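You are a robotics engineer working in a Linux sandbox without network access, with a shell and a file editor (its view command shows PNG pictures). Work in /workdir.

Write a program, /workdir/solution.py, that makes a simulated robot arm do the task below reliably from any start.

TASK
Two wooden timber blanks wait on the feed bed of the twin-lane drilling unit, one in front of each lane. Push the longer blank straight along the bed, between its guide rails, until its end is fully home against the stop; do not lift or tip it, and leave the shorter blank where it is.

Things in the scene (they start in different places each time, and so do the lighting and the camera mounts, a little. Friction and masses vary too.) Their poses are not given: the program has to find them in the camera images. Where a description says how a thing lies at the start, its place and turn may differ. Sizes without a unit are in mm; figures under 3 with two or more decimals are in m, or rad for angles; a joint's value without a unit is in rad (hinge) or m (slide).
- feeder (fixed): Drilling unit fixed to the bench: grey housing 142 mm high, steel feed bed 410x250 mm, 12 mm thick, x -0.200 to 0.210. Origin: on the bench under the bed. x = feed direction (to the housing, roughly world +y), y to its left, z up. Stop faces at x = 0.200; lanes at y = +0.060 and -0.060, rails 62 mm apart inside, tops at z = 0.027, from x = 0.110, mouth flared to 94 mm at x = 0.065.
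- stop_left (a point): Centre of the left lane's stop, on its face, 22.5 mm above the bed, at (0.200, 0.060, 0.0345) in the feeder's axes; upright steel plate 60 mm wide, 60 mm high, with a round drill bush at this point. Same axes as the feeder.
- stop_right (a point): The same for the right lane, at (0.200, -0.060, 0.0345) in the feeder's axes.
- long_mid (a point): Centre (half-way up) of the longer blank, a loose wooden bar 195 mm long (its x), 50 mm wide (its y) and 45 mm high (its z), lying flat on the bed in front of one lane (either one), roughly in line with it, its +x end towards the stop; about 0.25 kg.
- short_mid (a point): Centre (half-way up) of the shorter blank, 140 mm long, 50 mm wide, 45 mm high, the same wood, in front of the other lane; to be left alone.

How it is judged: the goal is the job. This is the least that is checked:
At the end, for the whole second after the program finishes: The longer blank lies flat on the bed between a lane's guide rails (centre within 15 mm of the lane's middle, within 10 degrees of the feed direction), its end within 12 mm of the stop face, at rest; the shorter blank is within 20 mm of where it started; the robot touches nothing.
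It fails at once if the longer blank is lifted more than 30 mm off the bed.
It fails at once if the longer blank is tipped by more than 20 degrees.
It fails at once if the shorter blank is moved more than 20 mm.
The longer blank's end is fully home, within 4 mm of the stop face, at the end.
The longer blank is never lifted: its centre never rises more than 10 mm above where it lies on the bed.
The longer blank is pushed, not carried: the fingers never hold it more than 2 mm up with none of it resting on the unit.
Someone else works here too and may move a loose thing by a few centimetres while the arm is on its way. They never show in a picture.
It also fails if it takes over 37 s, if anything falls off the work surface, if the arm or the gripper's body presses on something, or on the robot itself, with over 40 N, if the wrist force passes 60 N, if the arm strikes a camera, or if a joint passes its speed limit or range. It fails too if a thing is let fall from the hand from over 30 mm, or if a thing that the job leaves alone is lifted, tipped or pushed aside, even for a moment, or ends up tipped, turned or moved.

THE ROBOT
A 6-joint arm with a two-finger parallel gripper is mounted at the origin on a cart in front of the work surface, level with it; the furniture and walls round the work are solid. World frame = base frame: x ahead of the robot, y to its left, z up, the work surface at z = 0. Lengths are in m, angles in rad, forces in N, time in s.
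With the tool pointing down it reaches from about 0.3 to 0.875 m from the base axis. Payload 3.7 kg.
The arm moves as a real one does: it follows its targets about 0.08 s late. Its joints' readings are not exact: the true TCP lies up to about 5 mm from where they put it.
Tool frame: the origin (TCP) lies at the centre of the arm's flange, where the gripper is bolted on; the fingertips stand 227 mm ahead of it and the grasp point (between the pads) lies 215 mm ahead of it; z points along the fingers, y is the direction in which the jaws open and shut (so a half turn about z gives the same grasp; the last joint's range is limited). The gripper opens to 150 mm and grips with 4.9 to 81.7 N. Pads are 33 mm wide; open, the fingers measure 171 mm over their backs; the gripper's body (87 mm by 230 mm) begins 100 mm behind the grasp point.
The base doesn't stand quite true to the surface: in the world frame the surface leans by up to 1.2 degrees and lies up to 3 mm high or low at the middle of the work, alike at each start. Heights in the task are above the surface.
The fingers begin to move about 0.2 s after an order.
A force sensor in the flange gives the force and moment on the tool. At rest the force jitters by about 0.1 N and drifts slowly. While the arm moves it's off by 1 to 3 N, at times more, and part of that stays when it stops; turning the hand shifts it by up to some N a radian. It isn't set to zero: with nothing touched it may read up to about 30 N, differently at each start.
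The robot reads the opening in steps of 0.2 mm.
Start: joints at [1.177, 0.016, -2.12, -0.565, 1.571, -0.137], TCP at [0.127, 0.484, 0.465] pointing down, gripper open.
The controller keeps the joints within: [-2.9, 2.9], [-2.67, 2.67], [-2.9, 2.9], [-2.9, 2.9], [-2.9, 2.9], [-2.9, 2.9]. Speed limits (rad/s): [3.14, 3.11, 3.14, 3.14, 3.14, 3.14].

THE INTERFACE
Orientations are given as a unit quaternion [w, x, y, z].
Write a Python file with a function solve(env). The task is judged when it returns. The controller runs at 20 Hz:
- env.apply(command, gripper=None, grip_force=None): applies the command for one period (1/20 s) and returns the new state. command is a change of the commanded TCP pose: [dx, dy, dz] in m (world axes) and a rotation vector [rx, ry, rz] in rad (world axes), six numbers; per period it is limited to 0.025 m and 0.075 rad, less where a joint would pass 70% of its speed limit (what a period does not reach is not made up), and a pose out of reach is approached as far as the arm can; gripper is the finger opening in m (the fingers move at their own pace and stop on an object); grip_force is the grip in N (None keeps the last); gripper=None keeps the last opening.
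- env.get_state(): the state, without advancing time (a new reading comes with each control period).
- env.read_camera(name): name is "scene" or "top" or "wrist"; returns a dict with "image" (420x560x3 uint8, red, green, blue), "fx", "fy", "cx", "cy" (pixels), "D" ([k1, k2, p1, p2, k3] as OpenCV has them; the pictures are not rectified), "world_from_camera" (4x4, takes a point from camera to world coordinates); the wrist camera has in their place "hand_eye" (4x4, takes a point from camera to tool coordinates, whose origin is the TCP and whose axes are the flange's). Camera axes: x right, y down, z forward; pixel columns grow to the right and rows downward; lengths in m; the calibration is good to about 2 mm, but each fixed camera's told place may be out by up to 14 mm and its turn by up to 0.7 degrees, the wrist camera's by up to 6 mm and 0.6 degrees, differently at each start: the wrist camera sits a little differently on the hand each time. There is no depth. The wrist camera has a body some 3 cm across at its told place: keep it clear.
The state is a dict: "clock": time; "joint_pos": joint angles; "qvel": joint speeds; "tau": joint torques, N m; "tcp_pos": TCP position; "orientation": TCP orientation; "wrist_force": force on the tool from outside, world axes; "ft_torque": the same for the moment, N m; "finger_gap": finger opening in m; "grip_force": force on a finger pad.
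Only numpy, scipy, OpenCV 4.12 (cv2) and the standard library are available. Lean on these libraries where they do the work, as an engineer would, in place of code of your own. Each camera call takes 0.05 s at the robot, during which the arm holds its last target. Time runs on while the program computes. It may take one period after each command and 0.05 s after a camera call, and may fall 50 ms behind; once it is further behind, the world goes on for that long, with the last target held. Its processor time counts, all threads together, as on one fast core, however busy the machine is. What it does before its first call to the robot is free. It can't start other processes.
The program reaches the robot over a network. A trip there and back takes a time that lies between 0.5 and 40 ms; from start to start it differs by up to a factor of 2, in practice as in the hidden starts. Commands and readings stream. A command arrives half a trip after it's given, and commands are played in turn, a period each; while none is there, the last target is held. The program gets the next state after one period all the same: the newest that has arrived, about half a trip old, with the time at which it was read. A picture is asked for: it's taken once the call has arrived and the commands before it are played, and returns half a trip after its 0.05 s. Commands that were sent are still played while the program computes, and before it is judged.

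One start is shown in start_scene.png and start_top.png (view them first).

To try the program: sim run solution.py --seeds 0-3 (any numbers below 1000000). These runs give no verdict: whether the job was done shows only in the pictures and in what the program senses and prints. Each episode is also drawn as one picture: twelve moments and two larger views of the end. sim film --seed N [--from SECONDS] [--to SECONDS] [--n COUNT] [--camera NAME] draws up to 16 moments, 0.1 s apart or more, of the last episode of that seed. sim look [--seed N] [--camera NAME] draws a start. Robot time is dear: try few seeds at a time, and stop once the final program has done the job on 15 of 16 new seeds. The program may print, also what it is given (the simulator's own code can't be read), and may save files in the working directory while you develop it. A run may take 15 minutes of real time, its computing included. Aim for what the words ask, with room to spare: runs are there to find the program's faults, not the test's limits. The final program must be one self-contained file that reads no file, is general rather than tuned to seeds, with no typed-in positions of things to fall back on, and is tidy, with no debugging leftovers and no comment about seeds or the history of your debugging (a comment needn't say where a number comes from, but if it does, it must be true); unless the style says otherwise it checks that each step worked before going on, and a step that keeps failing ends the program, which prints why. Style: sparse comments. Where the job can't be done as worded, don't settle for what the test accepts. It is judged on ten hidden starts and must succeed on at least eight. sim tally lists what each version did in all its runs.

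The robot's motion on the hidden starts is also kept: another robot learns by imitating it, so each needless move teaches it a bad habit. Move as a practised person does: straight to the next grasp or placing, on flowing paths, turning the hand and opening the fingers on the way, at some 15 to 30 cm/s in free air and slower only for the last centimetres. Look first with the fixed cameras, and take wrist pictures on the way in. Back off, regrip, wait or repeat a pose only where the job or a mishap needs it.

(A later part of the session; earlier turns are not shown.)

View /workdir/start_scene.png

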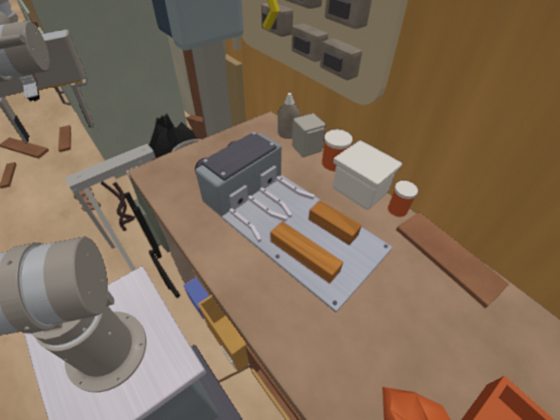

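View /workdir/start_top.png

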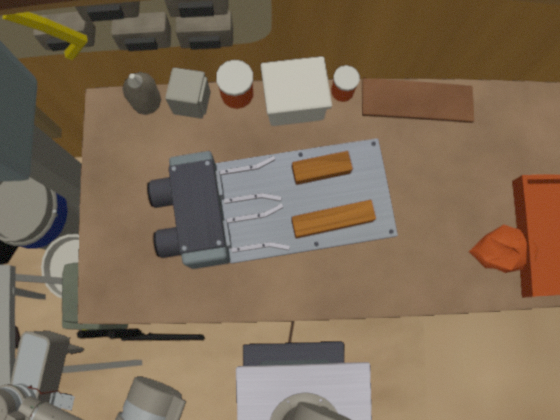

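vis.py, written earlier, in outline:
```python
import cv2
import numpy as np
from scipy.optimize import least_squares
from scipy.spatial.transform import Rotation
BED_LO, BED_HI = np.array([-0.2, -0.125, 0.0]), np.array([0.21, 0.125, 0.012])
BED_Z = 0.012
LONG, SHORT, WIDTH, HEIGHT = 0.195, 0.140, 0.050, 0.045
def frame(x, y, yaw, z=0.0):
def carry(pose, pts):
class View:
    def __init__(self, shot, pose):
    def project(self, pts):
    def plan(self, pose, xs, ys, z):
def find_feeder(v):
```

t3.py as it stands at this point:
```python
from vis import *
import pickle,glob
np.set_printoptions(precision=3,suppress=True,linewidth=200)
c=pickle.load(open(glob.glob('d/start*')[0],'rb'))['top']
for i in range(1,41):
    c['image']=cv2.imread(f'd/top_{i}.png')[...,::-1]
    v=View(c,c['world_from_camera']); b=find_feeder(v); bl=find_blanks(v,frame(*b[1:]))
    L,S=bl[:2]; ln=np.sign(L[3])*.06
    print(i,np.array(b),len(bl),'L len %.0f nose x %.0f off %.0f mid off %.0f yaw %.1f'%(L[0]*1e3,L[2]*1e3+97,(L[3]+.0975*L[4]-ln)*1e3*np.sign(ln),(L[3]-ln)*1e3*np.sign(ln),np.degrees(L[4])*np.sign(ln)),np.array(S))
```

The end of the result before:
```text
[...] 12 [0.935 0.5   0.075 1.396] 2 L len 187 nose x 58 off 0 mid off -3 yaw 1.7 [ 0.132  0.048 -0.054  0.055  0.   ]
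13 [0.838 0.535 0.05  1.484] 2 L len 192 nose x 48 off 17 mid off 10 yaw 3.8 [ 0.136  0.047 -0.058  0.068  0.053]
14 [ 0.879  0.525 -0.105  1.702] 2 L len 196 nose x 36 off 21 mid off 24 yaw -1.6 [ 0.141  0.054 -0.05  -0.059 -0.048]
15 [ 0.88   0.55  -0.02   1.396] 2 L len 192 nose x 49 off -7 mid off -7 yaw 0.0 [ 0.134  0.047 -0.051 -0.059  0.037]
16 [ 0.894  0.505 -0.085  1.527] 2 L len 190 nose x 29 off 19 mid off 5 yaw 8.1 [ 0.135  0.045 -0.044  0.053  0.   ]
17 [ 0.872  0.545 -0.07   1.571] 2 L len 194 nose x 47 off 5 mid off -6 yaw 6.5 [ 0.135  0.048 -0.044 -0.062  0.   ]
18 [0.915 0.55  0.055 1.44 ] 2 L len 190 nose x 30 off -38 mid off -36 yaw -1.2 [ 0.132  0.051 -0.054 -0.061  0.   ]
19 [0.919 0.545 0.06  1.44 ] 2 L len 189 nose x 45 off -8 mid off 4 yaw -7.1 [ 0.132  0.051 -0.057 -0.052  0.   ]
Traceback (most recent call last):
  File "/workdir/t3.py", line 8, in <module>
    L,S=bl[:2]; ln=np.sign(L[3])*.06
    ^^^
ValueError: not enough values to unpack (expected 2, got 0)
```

```bash
cd /workdir; sed -i 's/^    L,S=bl/    if len(bl)<2: print(i,b,bl); continue\n    L,S=bl/' t3.py; python3 t3.py | tail -21;  python3 -c "
import cv2,numpy as np
im=[cv2.imread(f'd/top_{i}.png') for i in (18,20,11,14)]
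cv2.imwrite('m.png',np.vstack([np.hstack(im[i:i+2]) for i in (0,2)]))"
```

View /workdir/m.png

```text
20 (0.9537712931632996, np.float64(0.4750000000000003), np.float64(-0.09999999999999964), np.float64(1.5707963267948966)) []
21 [0.942 0.54  0.005 1.396] 2 L len 190 nose x 14 off 20 mid off -21 yaw 24.3 [ 0.129  0.048 -0.041 -0.056  0.   ]
22 [0.929 0.47  0.03  1.571] 2 L len 189 nose x 25 off -6 mid off -19 yaw 7.6 [ 0.133  0.05  -0.06  -0.058 -0.029]
23 [0.928 0.51  0.045 1.396] 2 L len 188 nose x 52 off 4 mid off 0 yaw 2.5 [ 0.135  0.048 -0.047  0.064  0.   ]
24 [ 0.989  0.55  -0.155  1.571] 2 L len 197 nose x 53 off 2 mid off -5 yaw 3.6 [ 0.139  0.049 -0.048  0.062 -0.029]
25 [ 0.883  0.52  -0.065  1.484] 2 L len 189 nose x 27 off -15 mid off 7 yaw -13.1 [ 0.134  0.045 -0.068  0.053  0.062]
26 [ 0.889  0.46  -0.045  1.658] 2 L len 191 nose x 22 off -44 mid off -4 yaw -23.2 [ 0.136  0.05  -0.047 -0.062 -0.053]
27 [0.917 0.51  0.035 1.484] 2 L len 188 nose x 37 off -4 mid off -9 yaw 2.9 [ 0.133  0.047 -0.043  0.065 -0.05 ]
28 [0.918 0.5   0.005 1.396] 2 L len 193 nose x 47 off -9 mid off -2 yaw -4.0 [ 0.137  0.049 -0.064  0.057  0.05 ]
29 [0.626 0.425 0.18  1.44 ] 2 L len 166 nose x -92 off -24 mid off -15 yaw -5.2 [ 0.134  0.046 -0.171  0.051  0.048]
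30 [0.976 0.525 0.065 1.571] 2 L len 188 nose x 49 off 0 mid off 4 yaw -2.2 [ 0.132  0.048 -0.057 -0.059  0.   ]
31 [0.962 0.425 0.    1.571] 2 L len 189 nose x 57 off 9 mid off 3 yaw 3.9 [ 0.132  0.045 -0.045  0.053  0.   ]
32 [ 0.939  0.515 -0.005  1.484] 2 L len 193 nose x 28 off -4 mid off -29 yaw 14.6 [ 0.136  0.052 -0.044 -0.062  0.027]
33 [ 0.926  0.5   -0.03   1.484] 2 L len 194 nose x 15 off -15 mid off -6 yaw -5.2 [ 0.137  0.049 -0.045  0.057 -0.055]
34 [0.856 0.555 0.035 1.614] 2 L len 190 nose x 40 off 3 mid off 15 yaw -7.1 [ 0.135  0.048 -0.046 -0.058  0.048]
35 [ 0.918  0.53  -0.11   1.702] 2 L len 191 nose x 34 off 2 mid off -5 yaw 3.6 [ 0.135  0.045 -0.044 -0.055  0.   ]
36 [ 0.92   0.445 -0.12   1.571] 2 L len 189 nose x 41 off 1 mid off 1 yaw -0.0 [ 0.136  0.046 -0.04   0.064 -0.048]
37 [ 0.94   0.445 -0.035  1.614] 2 L len 192 nose x 38 off 8 mid off 3 yaw 3.3 [ 0.136  0.047 -0.055  0.061  0.032]
38 [ 0.906  0.51  -0.095  1.614] 2 L len 195 nose x 59 off -8 mid off -8 yaw 0.0 [ 0.139  0.051 -0.051 -0.064 -0.059]
39 [0.903 0.53  0.    1.484] 2 L len 191 nose x 40 off -14 mid off -5 yaw -5.5 [ 0.135  0.051 -0.037 -0.06   0.036]
40 [ 0.908  0.475 -0.065  1.396] 2 L len 193 nose x 56 off 1 mid off 5 yaw -2.4 [ 0.137  0.05  -0.045 -0.059 -0.067]
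```

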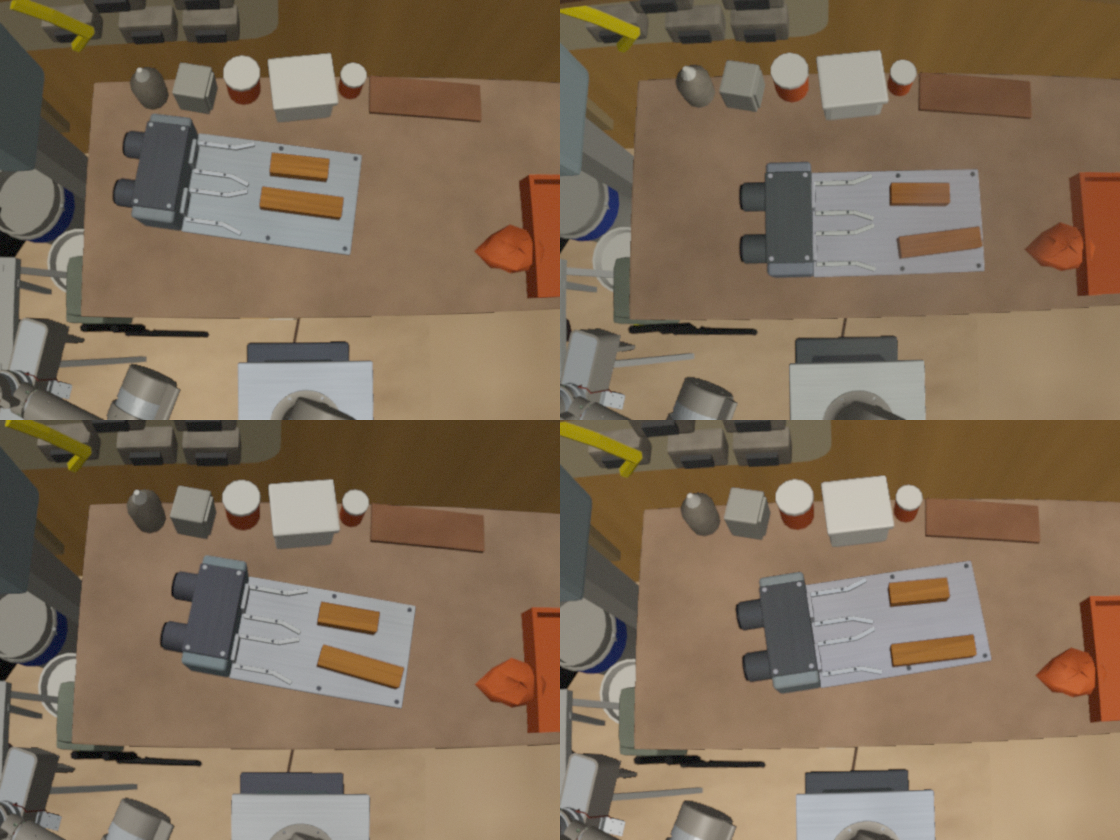

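```bash
cd /workdir; python3 -c "
import cv2,numpy as np
im=[cv2.imread(f'd/top_{i}.png') for i in (21,26,29,32)]
cv2.imwrite('m.png',np.vstack([np.hstack(im[i:i+2]) for i in (0,2)]))
from vis import *
import pickle,glob
np.set_printoptions(precision=2,suppress=True,linewidth=200)
c=pickle.load(open(glob.glob('d/start*')[0],'rb'))['top']
from scipy.cluster.vq import kmeans2
for i in range(1,41):
    c['image']=cv2.imread(f'd/top_{i}.png')[...,::-1]
    v=View(c,c['world_from_camera']); b=find_feeder(v); F=frame(*b[1:])
    w=v.plan(F,np.arange(-.19,.1,.004),np.arange(-.115,.115,.004),.03)
    o=v.plan(F,np.arange(-.25,-.22,.004),np.arange(-.115,.115,.004),.0)
    print(i,np.array([np.percentile(w,30),np.median(o),np.percentile(w,90)]))
"
```

View /workdir/m.png

```text
1 [-0.02  0.23  0.52]
2 [-0.    0.2   0.49]
3 [-0.    0.2   0.48]
4 [-0.02  0.2   0.47]
5 [-0.03  0.18  0.49]
6 [-0.01  0.18  0.38]
7 [-0.   0.2  0.5]
8 [-0.05  0.18  0.47]
9 [-0.03  0.19  0.51]
10 [-0.03  0.21  0.41]
11 [-0.01  0.21  0.5 ]
12 [-0.01  0.21  0.5 ]
13 [-0.01  0.19  0.41]
14 [-0.01  0.21  0.5 ]
15 [-0.01  0.18  0.38]
16 [-0.02  0.19  0.47]
17 [-0.03  0.18  0.38]
18 [-0.02  0.22  0.51]
19 [-0.01  0.19  0.46]
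20 [-0.    0.2   0.34]
21 [-0.01  0.2   0.44]
22 [-0.03  0.19  0.49]
23 [0.02 0.23 0.53]
24 [-0.01  0.2   0.48]
25 [-0.02  0.19  0.39]
26 [-0.01  0.2   0.45]
27 [-0.03  0.19  0.47]
28 [0.   0.22 0.51]
29 [-0.04 -0.02  0.46]
30 [-0.    0.2   0.45]
31 [-0.01  0.19  0.48]
32 [0.01 0.21 0.52]
33 [0.01 0.21 0.51]
34 [-0.03  0.17  0.37]
35 [-0.03  0.17  0.38]
36 [-0.04  0.18  0.41]
37 [-0.01  0.21  0.51]
38 [-0.01  0.19  0.43]
39 [-0.03  0.19  0.47]
40 [-0.01  0.19  0.43]
```

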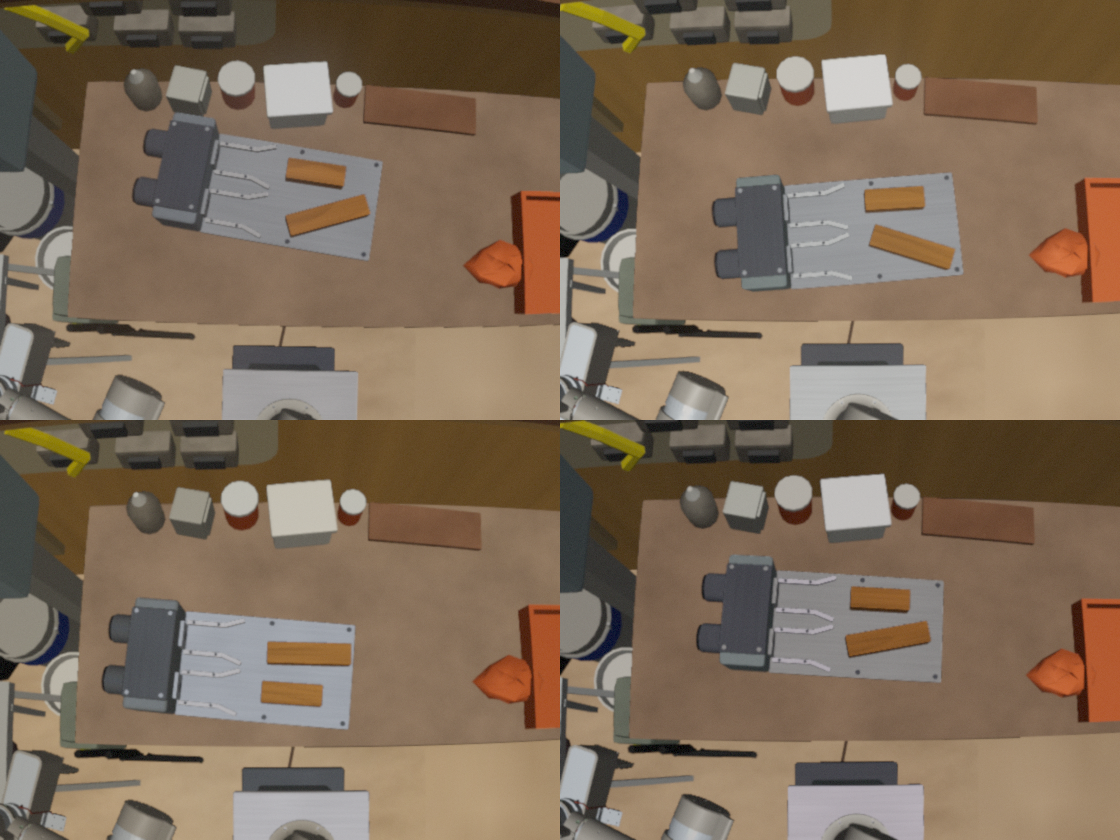

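```bash
cd /workdir; cat > t4.py <<'E'
import cv2,numpy as np,pickle,glob
d=pickle.load(open(glob.glob('d/start*')[0],'rb'))
a=cv2.resize(d['top']['image'][30:150,110:390,::-1],None,fx=4,fy=4,interpolation=cv2.INTER_CUBIC)
b=cv2.resize(d['scene']['image'][70:240,200:480,::-1],None,fx=4,fy=4,interpolation=cv2.INTER_CUBIC)
cv2.imwrite('m.png',np.vstack([a,b]))
E
python3 t4.py
```

View /workdir/m.png

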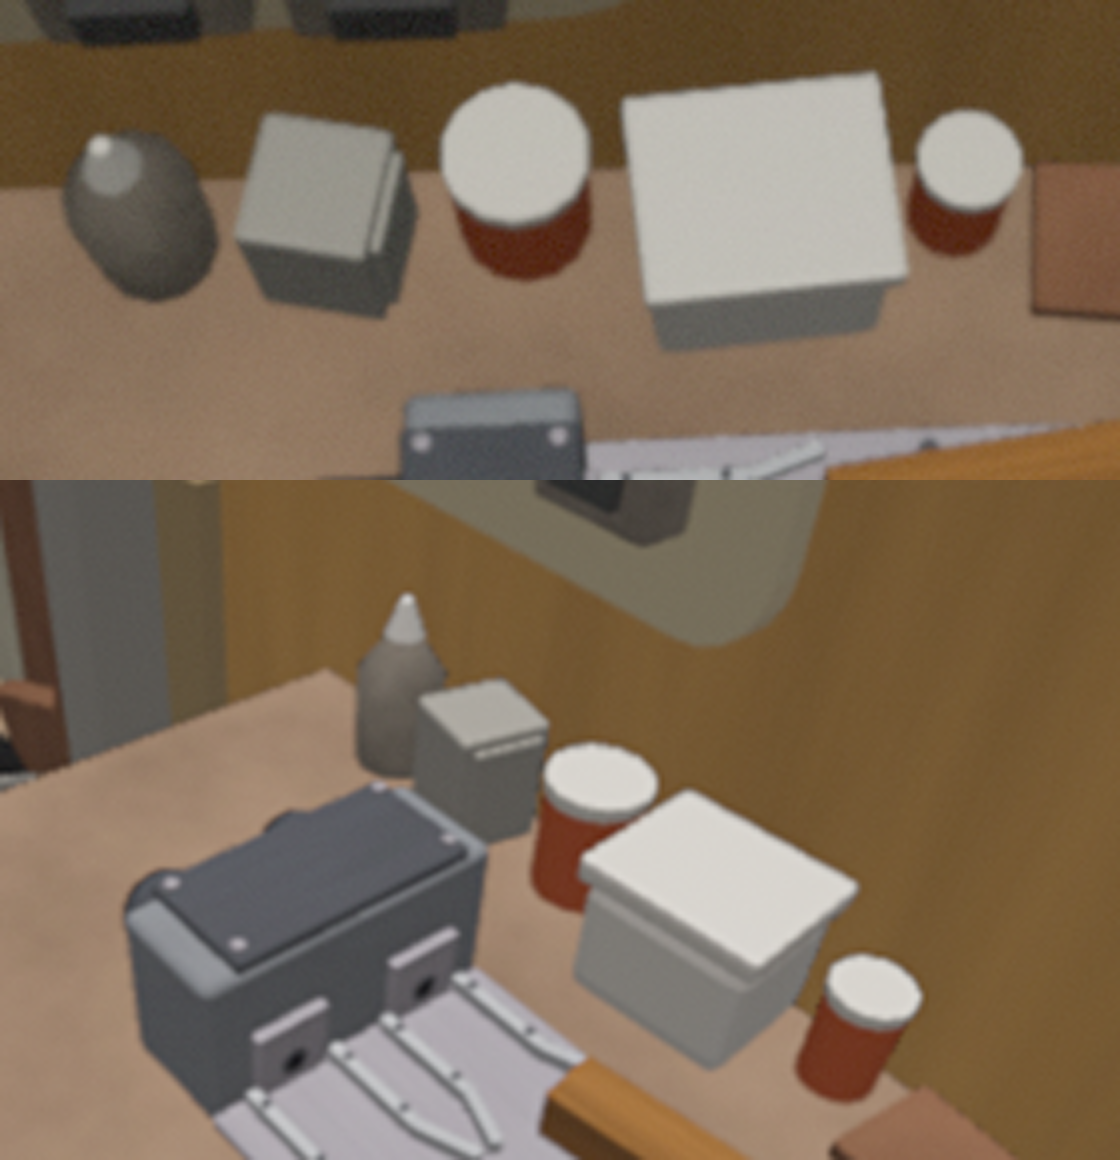

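```bash
cd /workdir; cat > t4.py <<'E'
import cv2,numpy as np,pickle,glob
d=pickle.load(open(glob.glob('d/start*')[0],'rb'))
def ray(c,u):
    K=np.array([[c['fx'],0,c['cx']],[0,c['fy'],c['cy']],[0,0,1]])
    x=cv2.undistortPoints(np.array([[u]],float),K,c['D'])[0,0]; T=c['world_from_camera']; return T[:3,3],T[:3,:3]@np.r_[x,1]
for n,a,b in [('box fl',(648,302),(582,860)),('box fr',(907,275),(755,965)),('jar',(515,152),(600,775)),('jar2',(968,160),(873,985)),('housing',(558,436),(449,838)),('box foot',(875,328),(712,1066))]:
    o1,d1=ray(d['top'],(110+a[0]/4-.4,30+a[1]/4-.4)); o2,d2=ray(d['scene'],(200+b[0]/4-.4,70+(b[1]-480)/4-.4))
    t=np.linalg.lstsq(np.c_[d1,-d2],o2-o1,rcond=None)[0]; print(n,((o1+t[0]*d1+o2+t[1]*d2)/2).round(3))
E
python3 t4.py
cat > head.py <<'E'
"""Push the longer blank along the feed bed until it is home against its stop."""
import cv2
import numpy as np
from scipy.optimize import least_squares
from scipy.spatial.transform import Rotation

cv2.setNumThreads(1)

BED_TOP = 0.012
BED = np.array([[-0.200, -0.125, 0.0], [0.210, 0.125, BED_TOP]])
LANE_Y, MOUTH_X, STOP_X = 0.060, 0.065, 0.200
MOUTH_WIDTH = 0.094
LONG, SHORT, WIDTH, HEIGHT = 0.195, 0.140, 0.050, 0.045

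TIP_EDGE = np.array([0.0165, 0.0, 0.227])  # leading edge of the fingertips, tool axes
FINGER = 0.0105
BENCH_WARMTH = 0.2  # (red - blue) / (red + blue): steel is about 0, wood above 0.3


class Failure(Exception):
    pass


def rigid(rotation, position):
    pose = np.eye(4)
    pose[:3, :3], pose[:3, 3] = rotation, position
    return pose


def planar(x, y, yaw):
    c, s = np.cos(yaw), np.sin(yaw)
    return rigid([[c, -s, 0], [s, c, 0], [0, 0, 1]], [x, y, 0])


def spatial(p):
    return rigid(cv2.Rodrigues(p[3:])[0], p[:3])


def carry(pose, points):
    return points @ pose[:3, :3].T + pose[:3, 3]


def tool_pose(state):
    turn = Rotation.from_quat(state["orientation"], scalar_first=True)
    return rigid(turn.as_matrix(), state["tcp_pos"])


def blank_box(length):
    return np.array([[-length / 2, -WIDTH / 2, BED_TOP], [length / 2, WIDTH / 2, BED_TOP + HEIGHT]])


class View:
    """A picture and the pose it was taken from."""

    def __init__(self, shot, pose):
        self.shot = shot
        self.place(pose)
        rgb = cv2.GaussianBlur(shot["image"], (3, 3), 0).astype(np.float32) + 1
        self.warmth = (rgb[..., 0] - rgb[..., 2]) / (rgb[..., 0] + rgb[..., 2])
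        self.light = np.log(rgb[..., 0])
        self.clear = np.zeros(self.warmth.shape, np.uint8)
        self.clear[2:-2, 2:-2] = 1

    def place(self, pose):
        self.eye, self.from_world = pose[:3, 3], np.linalg.inv(pose)

    def project(self, points, pose=np.eye(4)):
        p = carry(self.from_world @ pose, points)
        depth = np.maximum(p[..., 2], 1e-3)
        x, y = p[..., 0] / depth, p[..., 1] / depth
        k1, k2, p1, p2, k3 = self.shot["D"]
        r2 = np.minimum(x * x + y * y, 1.3)
        gain = 1 + r2 * (k1 + r2 * (k2 + r2 * k3)) + 2 * (p1 * y + p2 * x)
        return np.stack([self.shot["fx"] * (x * gain + p2 * r2) + self.shot["cx"],
                         self.shot["fy"] * (y * gain + p1 * r2) + self.shot["cy"]], -1)

    @staticmethod
    def sample(image, pixels):
        return cv2.remap(image, pixels.astype(np.float32), None, cv2.INTER_LINEAR)

    def hide(self, box, pose, margin):
        corners = np.stack(np.meshgrid(*box.T), -1).reshape(-1, 3)
        hull = cv2.convexHull(self.project(corners, pose).round().astype(np.int32))
        cv2.fillConvexPoly(self.clear, hull, 0)
        cv2.polylines(self.clear, [hull], True, 0, 2 * margin)

    def plan(self, pose, xs, ys, z):
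        """Warmth seen from above on a plane: -1 for steel, 0 for bench or unseen, 1 for wood."""
        pixels = self.project(np.stack(np.broadcast_arrays(xs, ys[:, None], z), -1), pose)
        warmth = (self.sample(self.warmth, pixels) - BENCH_WARMTH) / 0.12
        return np.clip(warmth, -1, 1) * self.sample(self.clear, pixels)


def best_match(plan, step, reach, yaws, weight):
    """Best (score, column, row, yaw) of the template weight(x, y) over a plan view."""
    nx, ny = (int(r / step) for r in reach)
    gx, gy = np.meshgrid(np.arange(-nx, nx + 1) * step, np.arange(-ny, ny + 1) * step)
    found = []
    for yaw in yaws:
        c, s = np.cos(yaw), np.sin(yaw)
        template = weight(gx * c + gy * s, gy * c - gx * s).astype(np.float32)
        scores = cv2.matchTemplate(plan, template / np.abs(template).sum(), cv2.TM_CCORR)
        _, score, _, (column, row) = cv2.minMaxLoc(scores)
        found.append((score, column + nx, row + ny, yaw))
    return max(found)


def outline(box, eye):
    """Points on a box's silhouette, their edges' directions and the edges' numbers."""
    facing = np.array([eye < box[0], eye > box[1]])
    points, directions, edges = [], [], []
    for axis in (0, 1):
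        other = 1 - axis
        for side, level in np.ndindex(2, 2):
            if facing[side, other] != facing[level, 2]:
                run = np.linspace(box[0, axis] + 0.005, box[1, axis] - 0.005,
                                  int(8 + 70 * np.ptp(box[:, axis])))
                p = np.empty((len(run), 3))
                p[:, axis], p[:, other], p[:, 2] = run, box[side, other], box[level, 2]
                points.append(p)
                directions.append(np.tile(np.eye(3)[axis], (len(run), 1)))
                edges.append(np.full(len(run), 2 * axis + side))
    return np.vstack(points), np.vstack(directions), np.concatenate(edges)


def fit_box(view, box, pose_of, spread, polarity, reaches, keep=lambda p: True):
    """Fit a box's silhouette to steps in warmth; polarity is +1 if it is warmer inside.

    pose_of maps a correction, whose prior size is spread, to the box's pose. Returns the
    correction and, for each edge in view (right, left, rear, front), the share that fits.
    """
    p = np.zeros(len(spread))
    for reach in reaches:
        pose = pose_of(p)
        points, directions, edges = outline(box, carry(np.linalg.inv(pose), view.eye))
        pixels = view.project(points, pose)
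        tangent = view.project(points + 1e-3 * directions, pose) - pixels
        scale = np.linalg.norm(tangent, axis=1, keepdims=True)
        normal = tangent[:, ::-1] * [1, -1] / scale
        outward = ((pixels - view.project(box.mean(0), pose)) * normal).sum(1, keepdims=True)
        normal *= np.sign(outward)
        span = max(3, int(reach * 1e3 * np.median(scale))) + 1
        offsets = np.arange(-span, span + 0.1, 0.5)
        rays = pixels[:, None] + offsets[:, None] * normal[:, None]
        profile = view.sample(view.warmth, rays)
        if polarity < 0:
            profile = np.minimum(profile, BENCH_WARMTH + 0.05)
        clear = view.sample(view.clear, rays) > 0
        steps = polarity * (profile[:, :-4] - profile[:, 4:]) * clear[:, :-4] * clear[:, 4:]
        peak = steps.max(1, keepdims=True)
        near = np.abs(np.arange(steps.shape[1]) - steps.argmax(1)[:, None]) <= 3
        weights = np.maximum(steps - 0.5 * peak, 0) * near + 1e-9
        found = pixels + normal * ((weights @ offsets[2:-2]) / weights.sum(1))[:, None]
        seen = clear[:, 2 * span - 6:2 * span + 7].all(1) & keep(points)
        use = seen & (peak[:, 0] > 0.04)
        if use.sum() < 8:
            return p, {}

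        def misfit(q):
            return ((view.project(points, pose_of(q)) - found) * normal).sum(1)

        def residuals(q):
            miss = misfit(q)[use]
            return np.r_[np.arcsinh(miss * 2) / 2, q / spread]

        p = least_squares(residuals, p, x_scale=spread, method="lm", xtol=1e-3, ftol=1e-3).x
    good = use & (np.abs(misfit(p)) < 2.0)
    return p, {e: good[seen & (edges == e)].mean() for e in range(4)
               if (seen & (edges == e)).sum() >= 4}


def find_feeder(view):
    """Coarse pose of the feeder, from the outline of its steel bed on the bench."""
    step = 0.006
    xs, ys = np.arange(0.0, 1.05, step), np.arange(-0.65, 0.65, step)
    plan = 2 * np.abs(view.plan(np.eye(4), xs, ys, BED_TOP)) - 1

    def rim(x, y):
        outside = np.maximum(BED[0, 0] - x, np.abs(y) - BED[1, 1])
        return -np.sign(outside) * (np.abs(outside) < 0.025) * (x < STOP_X - 0.01)

    yaws = np.radians(np.arange(60, 121, 3))
    score, column, row, yaw = best_match(plan, step, (0.26, 0.28), yaws, rim)
    return planar(xs[column], ys[row], yaw) if score > 0.5 else None


def fit_feeder(view, feeder, spread, reaches):
    p, edges = fit_box(view, BED, lambda q: feeder @ spatial(q), np.array(spread), -1, reaches,
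                       keep=lambda points: points[:, 0] < STOP_X - 0.03)
    return feeder @ spatial(p), edges


def find_blank(view, feeder, length, near, radius):
    """Coarse (x, y, yaw) of a blank on the bed, within radius of near."""
    step, reach = 0.004, np.array([length / 2 + 0.025, 0.08])
    xs, ys = (c + np.arange(-r, r, step) for c, r in zip(near, reach + radius))
    plan = view.plan(feeder, xs, ys, BED_TOP + 0.8 * HEIGHT)

    def bar(x, y):
        outside = np.maximum(np.abs(x) - length / 2, np.abs(y) - WIDTH / 2)
        return np.clip(-outside / step, -1, 1) * (outside < 0.014)

    _, column, row, yaw = best_match(plan, step, reach, np.radians(np.arange(-35, 36, 5)), bar)
    return np.array([xs[column], ys[row], yaw])


def fit_blank(view, feeder, length, guess):
    """Exact (x, y, yaw) of a blank, or None unless both sides and an end fit."""
    p, edges = fit_box(view, blank_box(length), lambda q: feeder @ planar(*(guess + q)),
                       np.array([0.01, 0.01, 0.1]), 1, (0.014, 0.005, 0.003))
    fitted = {e for e, share in edges.items() if share >= 0.5}
    return guess + p if fitted == set(edges) and fitted > {0, 1} else None
E
cat > t5.py <<'E'
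from head import *
import pickle,glob,time
np.set_printoptions(precision=4,suppress=True,linewidth=200)
log=pickle.load(open(sorted(glob.glob('d/fly*'))[0],'rb'))
c=dict(log[0][2])
def top(c):
    t=time.process_time()
    v=View(c,c['world_from_camera']); F=find_feeder(v); t1=time.process_time()
    F,e=fit_feeder(v,F,[.02,.02,.001,.002,.002,.1],(.015,.005))
    L=fit_blank(v,F,LONG,find_blank(v,F,LONG,(-.05,0),.11))
    if L is None: return print('no long')
    v.hide(blank_box(LONG),F@planar(*L),1)
    S=fit_blank(v,F,SHORT,find_blank(v,F,SHORT,(-.05,0),.11))
    print(F[:3,3],{k:round(float(x),2) for k,x in e.items()},L,S,round(t1-t,3),round(time.process_time()-t1,3))
    return F,L,S
for i in range(1,41):
    c['image']=cv2.imread(f'd/top_{i}.png')[...,::-1].copy(); print(i,end=' '); top(c)
F,L,S=top(log[0][2])
for n,s,c in log:
    if n!='wrist': continue
    t=time.process_time()
    T=tool_pose(s); v=View(c,T@c['hand_eye']); g=s['finger_gap']/2
    v.hide(np.array([[-.0165,-g-FINGER,.1],[.0165,g+FINGER,.227]]),T,10); v.clear[315:]=0
    F,e=fit_feeder(v,F,[.01,.01,.004,.01,.01,.03],(.03,.008,.003)); t1=time.process_time()
    g=find_blank(v,F,LONG,L[:2],.05); l=fit_blank(v,F,LONG,g);t2=time.process_time()
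    g2=find_blank(v,F,SHORT,S[:2],.05)
    print(F[:3,3],Rotation.from_matrix(F[:3,:3]).as_euler('xyz',degrees=True),e,g,l,fit_blank(v,F,SHORT,g2),round(t1-t,3),round(t2-t1,3))
E
python3 t5.py
```

```text
box fl [0.723 0.061 0.127]
box fr [ 0.736 -0.086  0.13 ]
jar [0.821 0.138 0.118]
jar2 [ 0.821 -0.129  0.1  ]
housing [0.637 0.11  0.151]
box foot [ 0.743 -0.077  0.023]
1 no long
2 no long
3 [ 0.5617 -0.1168  0.0005] {0: 0.88, 1: 1.0, 2: 1.0} [-0.0305 -0.0787  0.1608] None 0.011 0.022
4 [0.4855 0.1119 0.0008] {0: 1.0, 1: 1.0, 2: 1.0} [-0.041  -0.0617 -0.0287] [-0.046   0.0578 -0.0023] 0.014 0.023
5 [ 0.4759  0.1414 -0.0006] {0: 1.0, 1: 1.0, 2: 1.0} [-0.0612  0.0574 -0.0737] None 0.012 0.024
6 no long
7 [0.4553 0.1121 0.0006] {0: 0.16, 1: 1.0, 2: 1.0} [-0.0415 -0.0633  0.0304] [-0.0543  0.0639 -0.0229] 0.014 0.021
8 [ 0.4917  0.0316 -0.0002] {0: 1.0, 1: 1.0, 2: 1.0} [-0.0429  0.0575  0.0063] None 0.01 0.025
9 [ 0.4905 -0.0075 -0.0003] {0: 1.0, 1: 1.0, 2: 1.0} [-0.0427  0.0579  0.169 ] None 0.013 0.021
10 [ 0.4592  0.0548 -0.0005] {0: 1.0, 1: 1.0, 2: 1.0} [-0.0551 -0.0548  0.0077] [-0.0517  0.0542 -0.0049] 0.015 0.023
11 [ 0.476  -0.0716  0.0007] {0: 1.0, 1: 1.0, 2: 1.0} [-0.0829  0.0497 -0.1079] [-0.0374 -0.0589 -0.0005] 0.011 0.024
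12 no long
13 [0.5325 0.0504 0.0006] {0: 0.91, 1: 1.0, 2: 1.0} [-0.0499 -0.0715 -0.0771] [-0.0577  0.0663  0.0429] 0.012 0.032
14 [ 0.5242 -0.1066  0.0007] {0: 1.0, 1: 1.0, 2: 1.0} [-0.058   0.0838 -0.0402] [-0.0494 -0.0601 -0.0658] 0.012 0.029
15 [ 0.5509 -0.022   0.0007] {0: 1.0, 1: 1.0, 2: 1.0} [-0.045   0.0542 -0.005 ] [-0.0481 -0.0557  0.0379] 0.014 0.028
16 [ 0.5066 -0.0818 -0.0004] {0: 1.0, 1: 1.0, 2: 1.0} [-0.0716 -0.0673 -0.0907] [-0.047   0.0549  0.0221] 0.015 0.026
17 [ 0.5436 -0.0666  0.0007] {0: 1.0, 1: 1.0, 2: 1.0} [-0.0548  0.0502  0.163 ] [-0.0427 -0.0651  0.0098] 0.011 0.022
18 no long
19 [ 0.5447  0.0613 -0.0007] {0: 1.0, 1: 1.0, 2: 1.0} [-0.0543  0.062  -0.0822] None 0.013 0.022
20 no long
21 [ 0.5406  0.0063 -0.0007] {0: 1.0, 1: 1.0, 2: 1.0} [-0.0864  0.0386  0.4378] None 0.012 0.024
22 [ 0.4681  0.0304 -0.0003] {0: 1.0, 1: 1.0, 2: 1.0} [-0.0689  0.0424  0.1047] None 0.015 0.025
23 no long
24 no long
25 no long
26 [ 0.4584 -0.0422  0.0003] {0: 1.0, 1: 1.0, 2: 1.0} [-0.0778  0.0528 -0.3853] [-0.048  -0.0636 -0.0155] 0.012 0.024
27 [ 0.5086  0.0336 -0.0006] {0: 1.0, 1: 1.0, 2: 1.0} [-0.0593 -0.0549  0.0002] [-0.0435  0.0624  0.0052] 0.014 0.018
28 [0.4993 0.0032 0.0007] {0: 1.0, 1: 1.0, 2: 1.0} [-0.0481 -0.0587  0.0743] [-0.0603  0.0581  0.0335] 0.015 0.026
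29 [0.4112 0.0703 0.0006] {0: 1.0, 1: 1.0, 2: 1.0} [-0.0905 -0.0424  0.0761] [-0.0591  0.0541  0.0115] 0.013 0.022
30 no long
31 [ 0.427   0.0018 -0.0001] {0: 1.0, 1: 1.0, 2: 1.0} [-0.038  -0.0626 -0.0171] [-0.0468  0.0539  0.086 ] 0.013 0.022
32 [ 0.5166 -0.0063  0.0003] {0: 1.0, 1: 1.0, 2: 1.0} [-0.0666  0.0341  0.2406] None 0.012 0.022
33 [ 0.5017 -0.0276  0.0001] {0: 1.0, 1: 1.0, 2: 1.0} [-0.0826 -0.052   0.097 ] [-0.0465  0.0585 -0.0534] 0.014 0.027
34 [0.5563 0.0369 0.0008] {0: 1.0, 1: 1.0, 2: 1.0} [-0.0558  0.0776 -0.1493] [-0.0482 -0.054   0.0242] 0.013 0.022
35 [ 0.5286 -0.1102  0.0004] {0: 1.0, 1: 1.0, 2: 1.0} [-0.0627  0.0538  0.0627] [-0.0435 -0.0546 -0.046 ] 0.013 0.024
36 [ 0.4428 -0.1166  0.0003] {0: 1.0, 1: 1.0, 2: 1.0} [-0.0549 -0.0662  0.0651] [-0.0448  0.0587 -0.0088] 0.014 0.022
37 no long
38 [ 0.5117 -0.0961  0.0008] {0: 1.0, 1: 1.0, 2: 1.0} [-0.0367  0.0537 -0.0044] [-0.0498 -0.0617 -0.0556] 0.013 0.024
39 [ 0.5316 -0.0001  0.0006] {0: 1.0, 1: 1.0, 2: 1.0} [-0.0551  0.0585 -0.1148] None 0.013 0.025
40 [ 0.4759 -0.0639  0.0008] {0: 1.0, 1: 1.0, 2: 1.0} [-0.0423  0.0644 -0.0222] [-0.0448 -0.0589 -0.0466] 0.015 0.022
[ 0.5617 -0.1168  0.0005] {0: 0.88, 1: 1.0, 2: 1.0} [-0.0305 -0.0787  0.1608] None 0.011 0.021
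Traceback (most recent call last):
  File "/workdir/t5.py", line 26, in <module>
    g2=find_blank(v,F,SHORT,S[:2],.05)
                            ~^^^^
TypeError: 'NoneType' object is not subscriptable
```

```bash
cd /workdir; python3 - <<'E'
s=open('head.py').read()
s=s.replace("        self.light = np.log(rgb[..., 0])\n","        self.light = np.log(rgb[..., 0])\n        self.steel = -np.minimum(self.warmth, BENCH_WARMTH + 0.05)\n        self.wood = rgb[..., 2] / -500\n")
s=s.replace("def fit_box(view, box, pose_of, spread, polarity,","def fit_box(view, image, box, pose_of, spread,")
s=s.replace("""        profile = view.sample(view.warmth, rays)
        if polarity < 0:
            profile = np.minimum(profile, BENCH_WARMTH + 0.05)
""","        profile = view.sample(image, rays)\n").replace("polarity * (profile","(profile")
s=s.replace("fit_box(view, BED, lambda q: feeder @ spatial(q), np.array(spread), -1,","fit_box(view, view.steel, BED, lambda q: feeder @ spatial(q), np.array(spread),")
s=s.replace("fit_box(view, blank_box(length),","fit_box(view, view.wood, blank_box(length),").replace("0.1]), 1, (0.014","0.1]), (0.014")
open('head.py','w').write(s)
E
python3 t5.py
```

```text
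1 [ 0.5329 -0.0048  0.0007] {0: 1.0, 1: 1.0, 2: 1.0} [-0.0471 -0.0655 -0.0089] [-0.0538  0.062   0.007 ] 0.017 0.021
2 [ 0.5546  0.0644 -0.0002] {0: 1.0, 1: 1.0, 2: 1.0} [-0.0651 -0.0267 -0.1324] [-0.0485  0.0629 -0.0425] 0.012 0.022
3 [ 0.5617 -0.1168  0.0005] {0: 0.88, 1: 1.0, 2: 1.0} [-0.0308 -0.0792  0.1284] [-0.0601  0.0598  0.004 ] 0.01 0.021
4 [0.4855 0.1119 0.0008] {0: 1.0, 1: 1.0, 2: 1.0} [-0.041  -0.0609 -0.0429] [-0.046   0.0583 -0.004 ] 0.011 0.023
5 [ 0.4759  0.1414 -0.0006] {0: 1.0, 1: 1.0, 2: 1.0} [-0.0626  0.0574 -0.0552] [-0.0628 -0.0541 -0.0319] 0.011 0.021
6 [ 0.5528 -0.0783  0.    ] {0: 1.0, 1: 1.0, 2: 1.0} [-0.0384  0.0618 -0.0198] [-0.0461 -0.0641  0.0475] 0.011 0.023
7 [0.4553 0.1121 0.0006] {0: 0.16, 1: 1.0, 2: 1.0} [-0.0414 -0.0641  0.0316] [-0.0543  0.0638 -0.0289] 0.011 0.021
8 [ 0.4917  0.0316 -0.0002] {0: 1.0, 1: 1.0, 2: 1.0} [-0.0422  0.0581 -0.0159] [-0.0606 -0.0606 -0.0281] 0.011 0.022
9 [ 0.4905 -0.0075 -0.0003] {0: 1.0, 1: 1.0, 2: 1.0} [-0.0409  0.0573  0.168 ] [-0.0622 -0.0609 -0.0538] 0.011 0.023
10 [ 0.4592  0.0548 -0.0005] {0: 1.0, 1: 1.0, 2: 1.0} [-0.0543 -0.0541  0.0384] [-0.0525  0.0553 -0.0193] 0.012 0.024
11 [ 0.476  -0.0716  0.0007] {0: 1.0, 1: 1.0, 2: 1.0} [-0.0829  0.0491 -0.1084] [-0.0373 -0.06   -0.0006] 0.011 0.02
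12 [ 0.5017  0.0762 -0.0005] {0: 1.0, 1: 1.0, 2: 1.0} [-0.0418 -0.0554 -0.0485] [-0.0555  0.0562  0.0045] 0.012 0.024
13 [0.5325 0.0504 0.0006] {0: 0.91, 1: 1.0, 2: 1.0} [-0.0501 -0.0726 -0.0757] [-0.0576  0.0654  0.042 ] 0.012 0.029
14 [ 0.5242 -0.1066  0.0007] {0: 1.0, 1: 1.0, 2: 1.0} [-0.0573  0.0836 -0.0417] [-0.0492 -0.0609 -0.0559] 0.012 0.022
15 [ 0.5509 -0.022   0.0007] {0: 1.0, 1: 1.0, 2: 1.0} [-0.045   0.0552 -0.0188] [-0.048  -0.0563  0.0397] 0.011 0.026
16 [ 0.5066 -0.0818 -0.0004] {0: 1.0, 1: 1.0, 2: 1.0} [-0.0694 -0.0665 -0.1315] [-0.0479  0.054   0.0224] 0.011 0.023
17 [ 0.5436 -0.0666  0.0007] {0: 1.0, 1: 1.0, 2: 1.0} [-0.0542  0.0498  0.1613] [-0.0422 -0.0659  0.013 ] 0.012 0.021
18 [ 0.5498  0.0548 -0.0007] {0: 1.0, 1: 1.0, 2: 1.0} [-0.0674  0.0218  0.0046] [-0.0515 -0.0639  0.0286] 0.012 0.021
19 [ 0.5447  0.0613 -0.0007] {0: 1.0, 1: 1.0, 2: 1.0} [-0.0546  0.0625 -0.1022] [-0.0558 -0.0544 -0.0075] 0.011 0.02
20 [ 0.4764 -0.1011  0.0005] {0: 1.0, 1: 1.0, 2: 0.96} [-0.0867  0.0558  0.0959] [-0.0464 -0.0604 -0.0296] 0.011 0.021
21 [ 0.5406  0.0063 -0.0007] {0: 1.0, 1: 1.0, 2: 1.0} [-0.0838  0.0389  0.4388] [-0.0404 -0.0573  0.0182] 0.011 0.02
22 [ 0.4681  0.0304 -0.0003] {0: 1.0, 1: 1.0, 2: 1.0} [-0.0703  0.0409  0.1039] [-0.0623 -0.0591 -0.0579] 0.011 0.021
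23 [ 0.5118  0.047  -0.0003] {0: 1.0, 1: 1.0, 2: 1.0} [-0.0472 -0.06   -0.0385] [-0.0496  0.064  -0.0183] 0.011 0.022
24 [ 0.5492 -0.1558  0.0007] {0: 1.0, 1: 1.0, 2: 1.0} [-0.042  -0.0578 -0.0504] [-0.0464  0.0611 -0.0092] 0.011 0.024
25 [ 0.523  -0.0661 -0.0005] {0: 0.97, 1: 1.0, 2: 1.0} [-0.0686 -0.0635  0.2354] [-0.0656  0.0566  0.0472] 0.01 0.019
26 [ 0.4584 -0.0422  0.0003] {0: 1.0, 1: 1.0, 2: 1.0} [-0.0781  0.0522 -0.3864] [-0.0484 -0.0644 -0.0184] 0.011 0.02
27 [ 0.5086  0.0336 -0.0006] {0: 1.0, 1: 1.0, 2: 1.0} [-0.0577 -0.0538 -0.0417] [-0.0421  0.0634 -0.0356] 0.011 0.023
28 [0.4993 0.0032 0.0007] {0: 1.0, 1: 1.0, 2: 1.0} [-0.0481 -0.058   0.0499] [-0.0601  0.0576  0.034 ] 0.011 0.02
29 [0.4112 0.0703 0.0006] {0: 1.0, 1: 1.0, 2: 1.0} [-0.0909 -0.0424  0.0588] [-0.0591  0.0537  0.014 ] 0.011 0.019
30 [ 0.5252  0.0616 -0.0003] {0: 1.0, 1: 1.0, 2: 1.0} [-0.0438  0.064  -0.0489] [-0.0532 -0.0586  0.0136] 0.011 0.022
31 [ 0.427   0.0018 -0.0001] {0: 1.0, 1: 1.0, 2: 1.0} [-0.0398 -0.0625 -0.0398] [-0.0474  0.0538  0.059 ] 0.011 0.021
32 [ 0.5166 -0.0063  0.0003] {0: 1.0, 1: 1.0, 2: 1.0} [-0.0655  0.0334  0.2407] [-0.0427 -0.0607  0.0071] 0.011 0.02
33 [ 0.5017 -0.0276  0.0001] {0: 1.0, 1: 1.0, 2: 1.0} [-0.0826 -0.0529  0.0962] [-0.0465  0.0578 -0.0551] 0.011 0.021
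34 [0.5563 0.0369 0.0008] {0: 1.0, 1: 1.0, 2: 1.0} [-0.0557  0.0771 -0.1485] [-0.0481 -0.0547  0.0227] 0.011 0.02
35 [ 0.5286 -0.1102  0.0004] {0: 1.0, 1: 1.0, 2: 1.0} [-0.0612  0.0543  0.0496] [-0.0432 -0.0556 -0.0434] 0.011 0.021
36 [ 0.4428 -0.1166  0.0003] {0: 1.0, 1: 1.0, 2: 1.0} [-0.0557 -0.0653  0.0444] [-0.0448  0.0592 -0.0137] 0.011 0.021
37 [ 0.4434 -0.0342  0.0002] {0: 1.0, 1: 1.0, 2: 1.0} [-0.0588 -0.0647 -0.055 ] [-0.0559  0.0593  0.0237] 0.012 0.022
38 [ 0.5117 -0.0961  0.0008] {0: 1.0, 1: 1.0, 2: 1.0} [-0.0363  0.0542 -0.0036] [-0.0494 -0.0619 -0.0511] 0.011 0.02
39 [ 0.5316 -0.0001  0.0006] {0: 1.0, 1: 1.0, 2: 1.0} [-0.0552  0.0573 -0.1138] [-0.0379 -0.0581  0.0171] 0.011 0.02
40 [ 0.4759 -0.0639  0.0008] {0: 1.0, 1: 1.0, 2: 1.0} [-0.0423  0.0647 -0.02  ] [-0.0448 -0.0592 -0.0461] 0.011 0.021
[ 0.5617 -0.1168  0.0005] {0: 0.88, 1: 1.0, 2: 1.0} [-0.0308 -0.0792  0.1284] [-0.0601  0.0598  0.004 ] 0.011 0.021
[ 0.5591 -0.1169 -0.0025] [-0.0842  0.0034 92.4555] {0: np.float64(1.0), 1: np.float64(1.0)} [ 0.0007 -0.0332 -0.0873] None [-0.0462  0.0626 -0.0498] 0.011 0.008
[ 0.5584 -0.1169 -0.0035] [-0.1129 -0.5118 92.2931] {0: np.float64(1.0), 1: np.float64(0.9310344827586207)} [-0.0113 -0.0772  0.0873] [-0.0155 -0.0783  0.1261] None 0.01 0.014
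[ 0.558  -0.1008 -0.0028] [-0.1204 -0.7994 92.1919] {0: np.float64(1.0), 1: np.float64(1.0), 2: np.float64(1.0)} [-0.0353 -0.0772  0.1745] [-0.0307 -0.0782  0.1275] None 0.01 0.014
[ 0.5585 -0.1011 -0.0024] [-0.1099 -0.8036 92.1821] {0: np.float64(1.0), 2: np.float64(1.0)} [-0.0433 -0.0812  0.0873] [-0.0298 -0.078   0.1279] [-0.0593  0.0608  0.0263] 0.011 0.014
[ 0.5586 -0.1013 -0.0024] [-0.1139 -0.8189 92.1859] {0: np.float64(1.0), 2: np.float64(1.0)} [-0.0433 -0.0812  0.0873] [-0.0296 -0.078   0.129 ] None 0.01 0.014
[ 0.5583 -0.1004 -0.0025] [-0.1527 -0.806  92.1397] {0: np.float64(1.0), 2: np.float64(1.0)} [-0.0353 -0.0732  0.1745] [-0.0314 -0.0783  0.1312] None 0.012 0.015
```

```bash
cd /workdir; cat > t6.py <<'E'
from head import *
import pickle,glob,time
np.set_printoptions(precision=4,suppress=True,linewidth=200)
log=pickle.load(open(sorted(glob.glob('d/fly*'))[0],'rb'))
c=log[0][2];v=View(c,c['world_from_camera']); F=find_feeder(v);F,e=fit_feeder(v,F,[.02,.02,.001,.002,.002,.1],(.015,.005))
c=log[2][2];v=View(c,c['world_from_camera']); 
ims=[]
for n,s,c in log:
    if n!='wrist': continue
    T=tool_pose(s); v=View(c,T@c['hand_eye']); g=s['finger_gap']/2
    v.hide(np.array([[-.0165,-g-FINGER,.1],[.0165,g+FINGER,.227]]),T,10); v.clear[315:]=0
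    F,e=fit_feeder(v,F,[.01,.01,.004,.01,.01,.03],(.03,.008,.003))
    im=c['image'][...,::-1].copy(); im[v.clear==0]//=2
    for ln,near in ((LONG,(-.03,-.078)),(SHORT,(-.06,.06))):
        g=find_blank(v,F,ln,near,.05)
        p,e=fit_box(v,v.wood,blank_box(ln),lambda q:F@planar(*(g+q)),np.array([.01,.01,.1]),(.014,.005,.003))
        print(g,g+p,{k:round(float(x),2) for k,x in e.items()})
        P=F@planar(*(g+p))
        for u in v.project(outline(blank_box(ln),carry(np.linalg.inv(P),v.eye))[0],P): cv2.circle(im,tuple(u.round().astype(int)),1,(0,255,0),-1)
    for u in v.project(outline(BED,carry(np.linalg.inv(F),v.eye))[0],F): cv2.circle(im,tuple(u.round().astype(int)),1,(0,0,255),-1)
    ims.append(im)
cv2.imwrite('m.png',np.vstack([np.hstack(ims[i:i+2]) for i in (0,2,4)]))
E
python3 t6.py
```

View /workdir/m.png

```text
[ 0.0015 -0.032  -0.0873] [ 0.0015 -0.032  -0.0873] {}
[-0.025   0.07   -0.3491] [-0.0462  0.0625 -0.0496] {0: 1.0, 1: 1.0, 3: 1.0}
[-0.0105 -0.076   0.0873] [-0.0155 -0.0783  0.1261] {0: 1.0, 1: 1.0, 3: 1.0}
[-0.045  0.058  0.   ] [-0.0441  0.0591  0.0024] {0: 0.06, 1: 1.0, 2: 1.0, 3: 1.0}
[-0.0345 -0.08    0.0873] [-0.0307 -0.0782  0.1273] {0: 1.0, 1: 1.0, 2: 1.0}
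[-0.061   0.058   0.0873] [-0.06    0.0614  0.0042] {0: 1.0, 1: 0.0, 2: 1.0}
[-0.0425 -0.08    0.0873] [-0.0298 -0.078   0.1279] {0: 1.0, 1: 1.0, 2: 1.0}
[-0.073  0.046  0.   ] [-0.0593  0.0608  0.0265] {0: 0.62, 1: 0.62, 2: 1.0}
[-0.0425 -0.08    0.0873] [-0.0296 -0.078   0.129 ] {0: 1.0, 1: 1.0, 2: 1.0}
[-0.073   0.046   0.0873] [-0.0591  0.0622  0.0025] {0: 1.0, 2: 1.0}
[-0.0345 -0.08    0.0873] [-0.0314 -0.0785  0.1295] {0: 1.0, 1: 1.0, 2: 1.0}
[-0.065   0.042   0.0873] [-0.065   0.042   0.0873] {}
```

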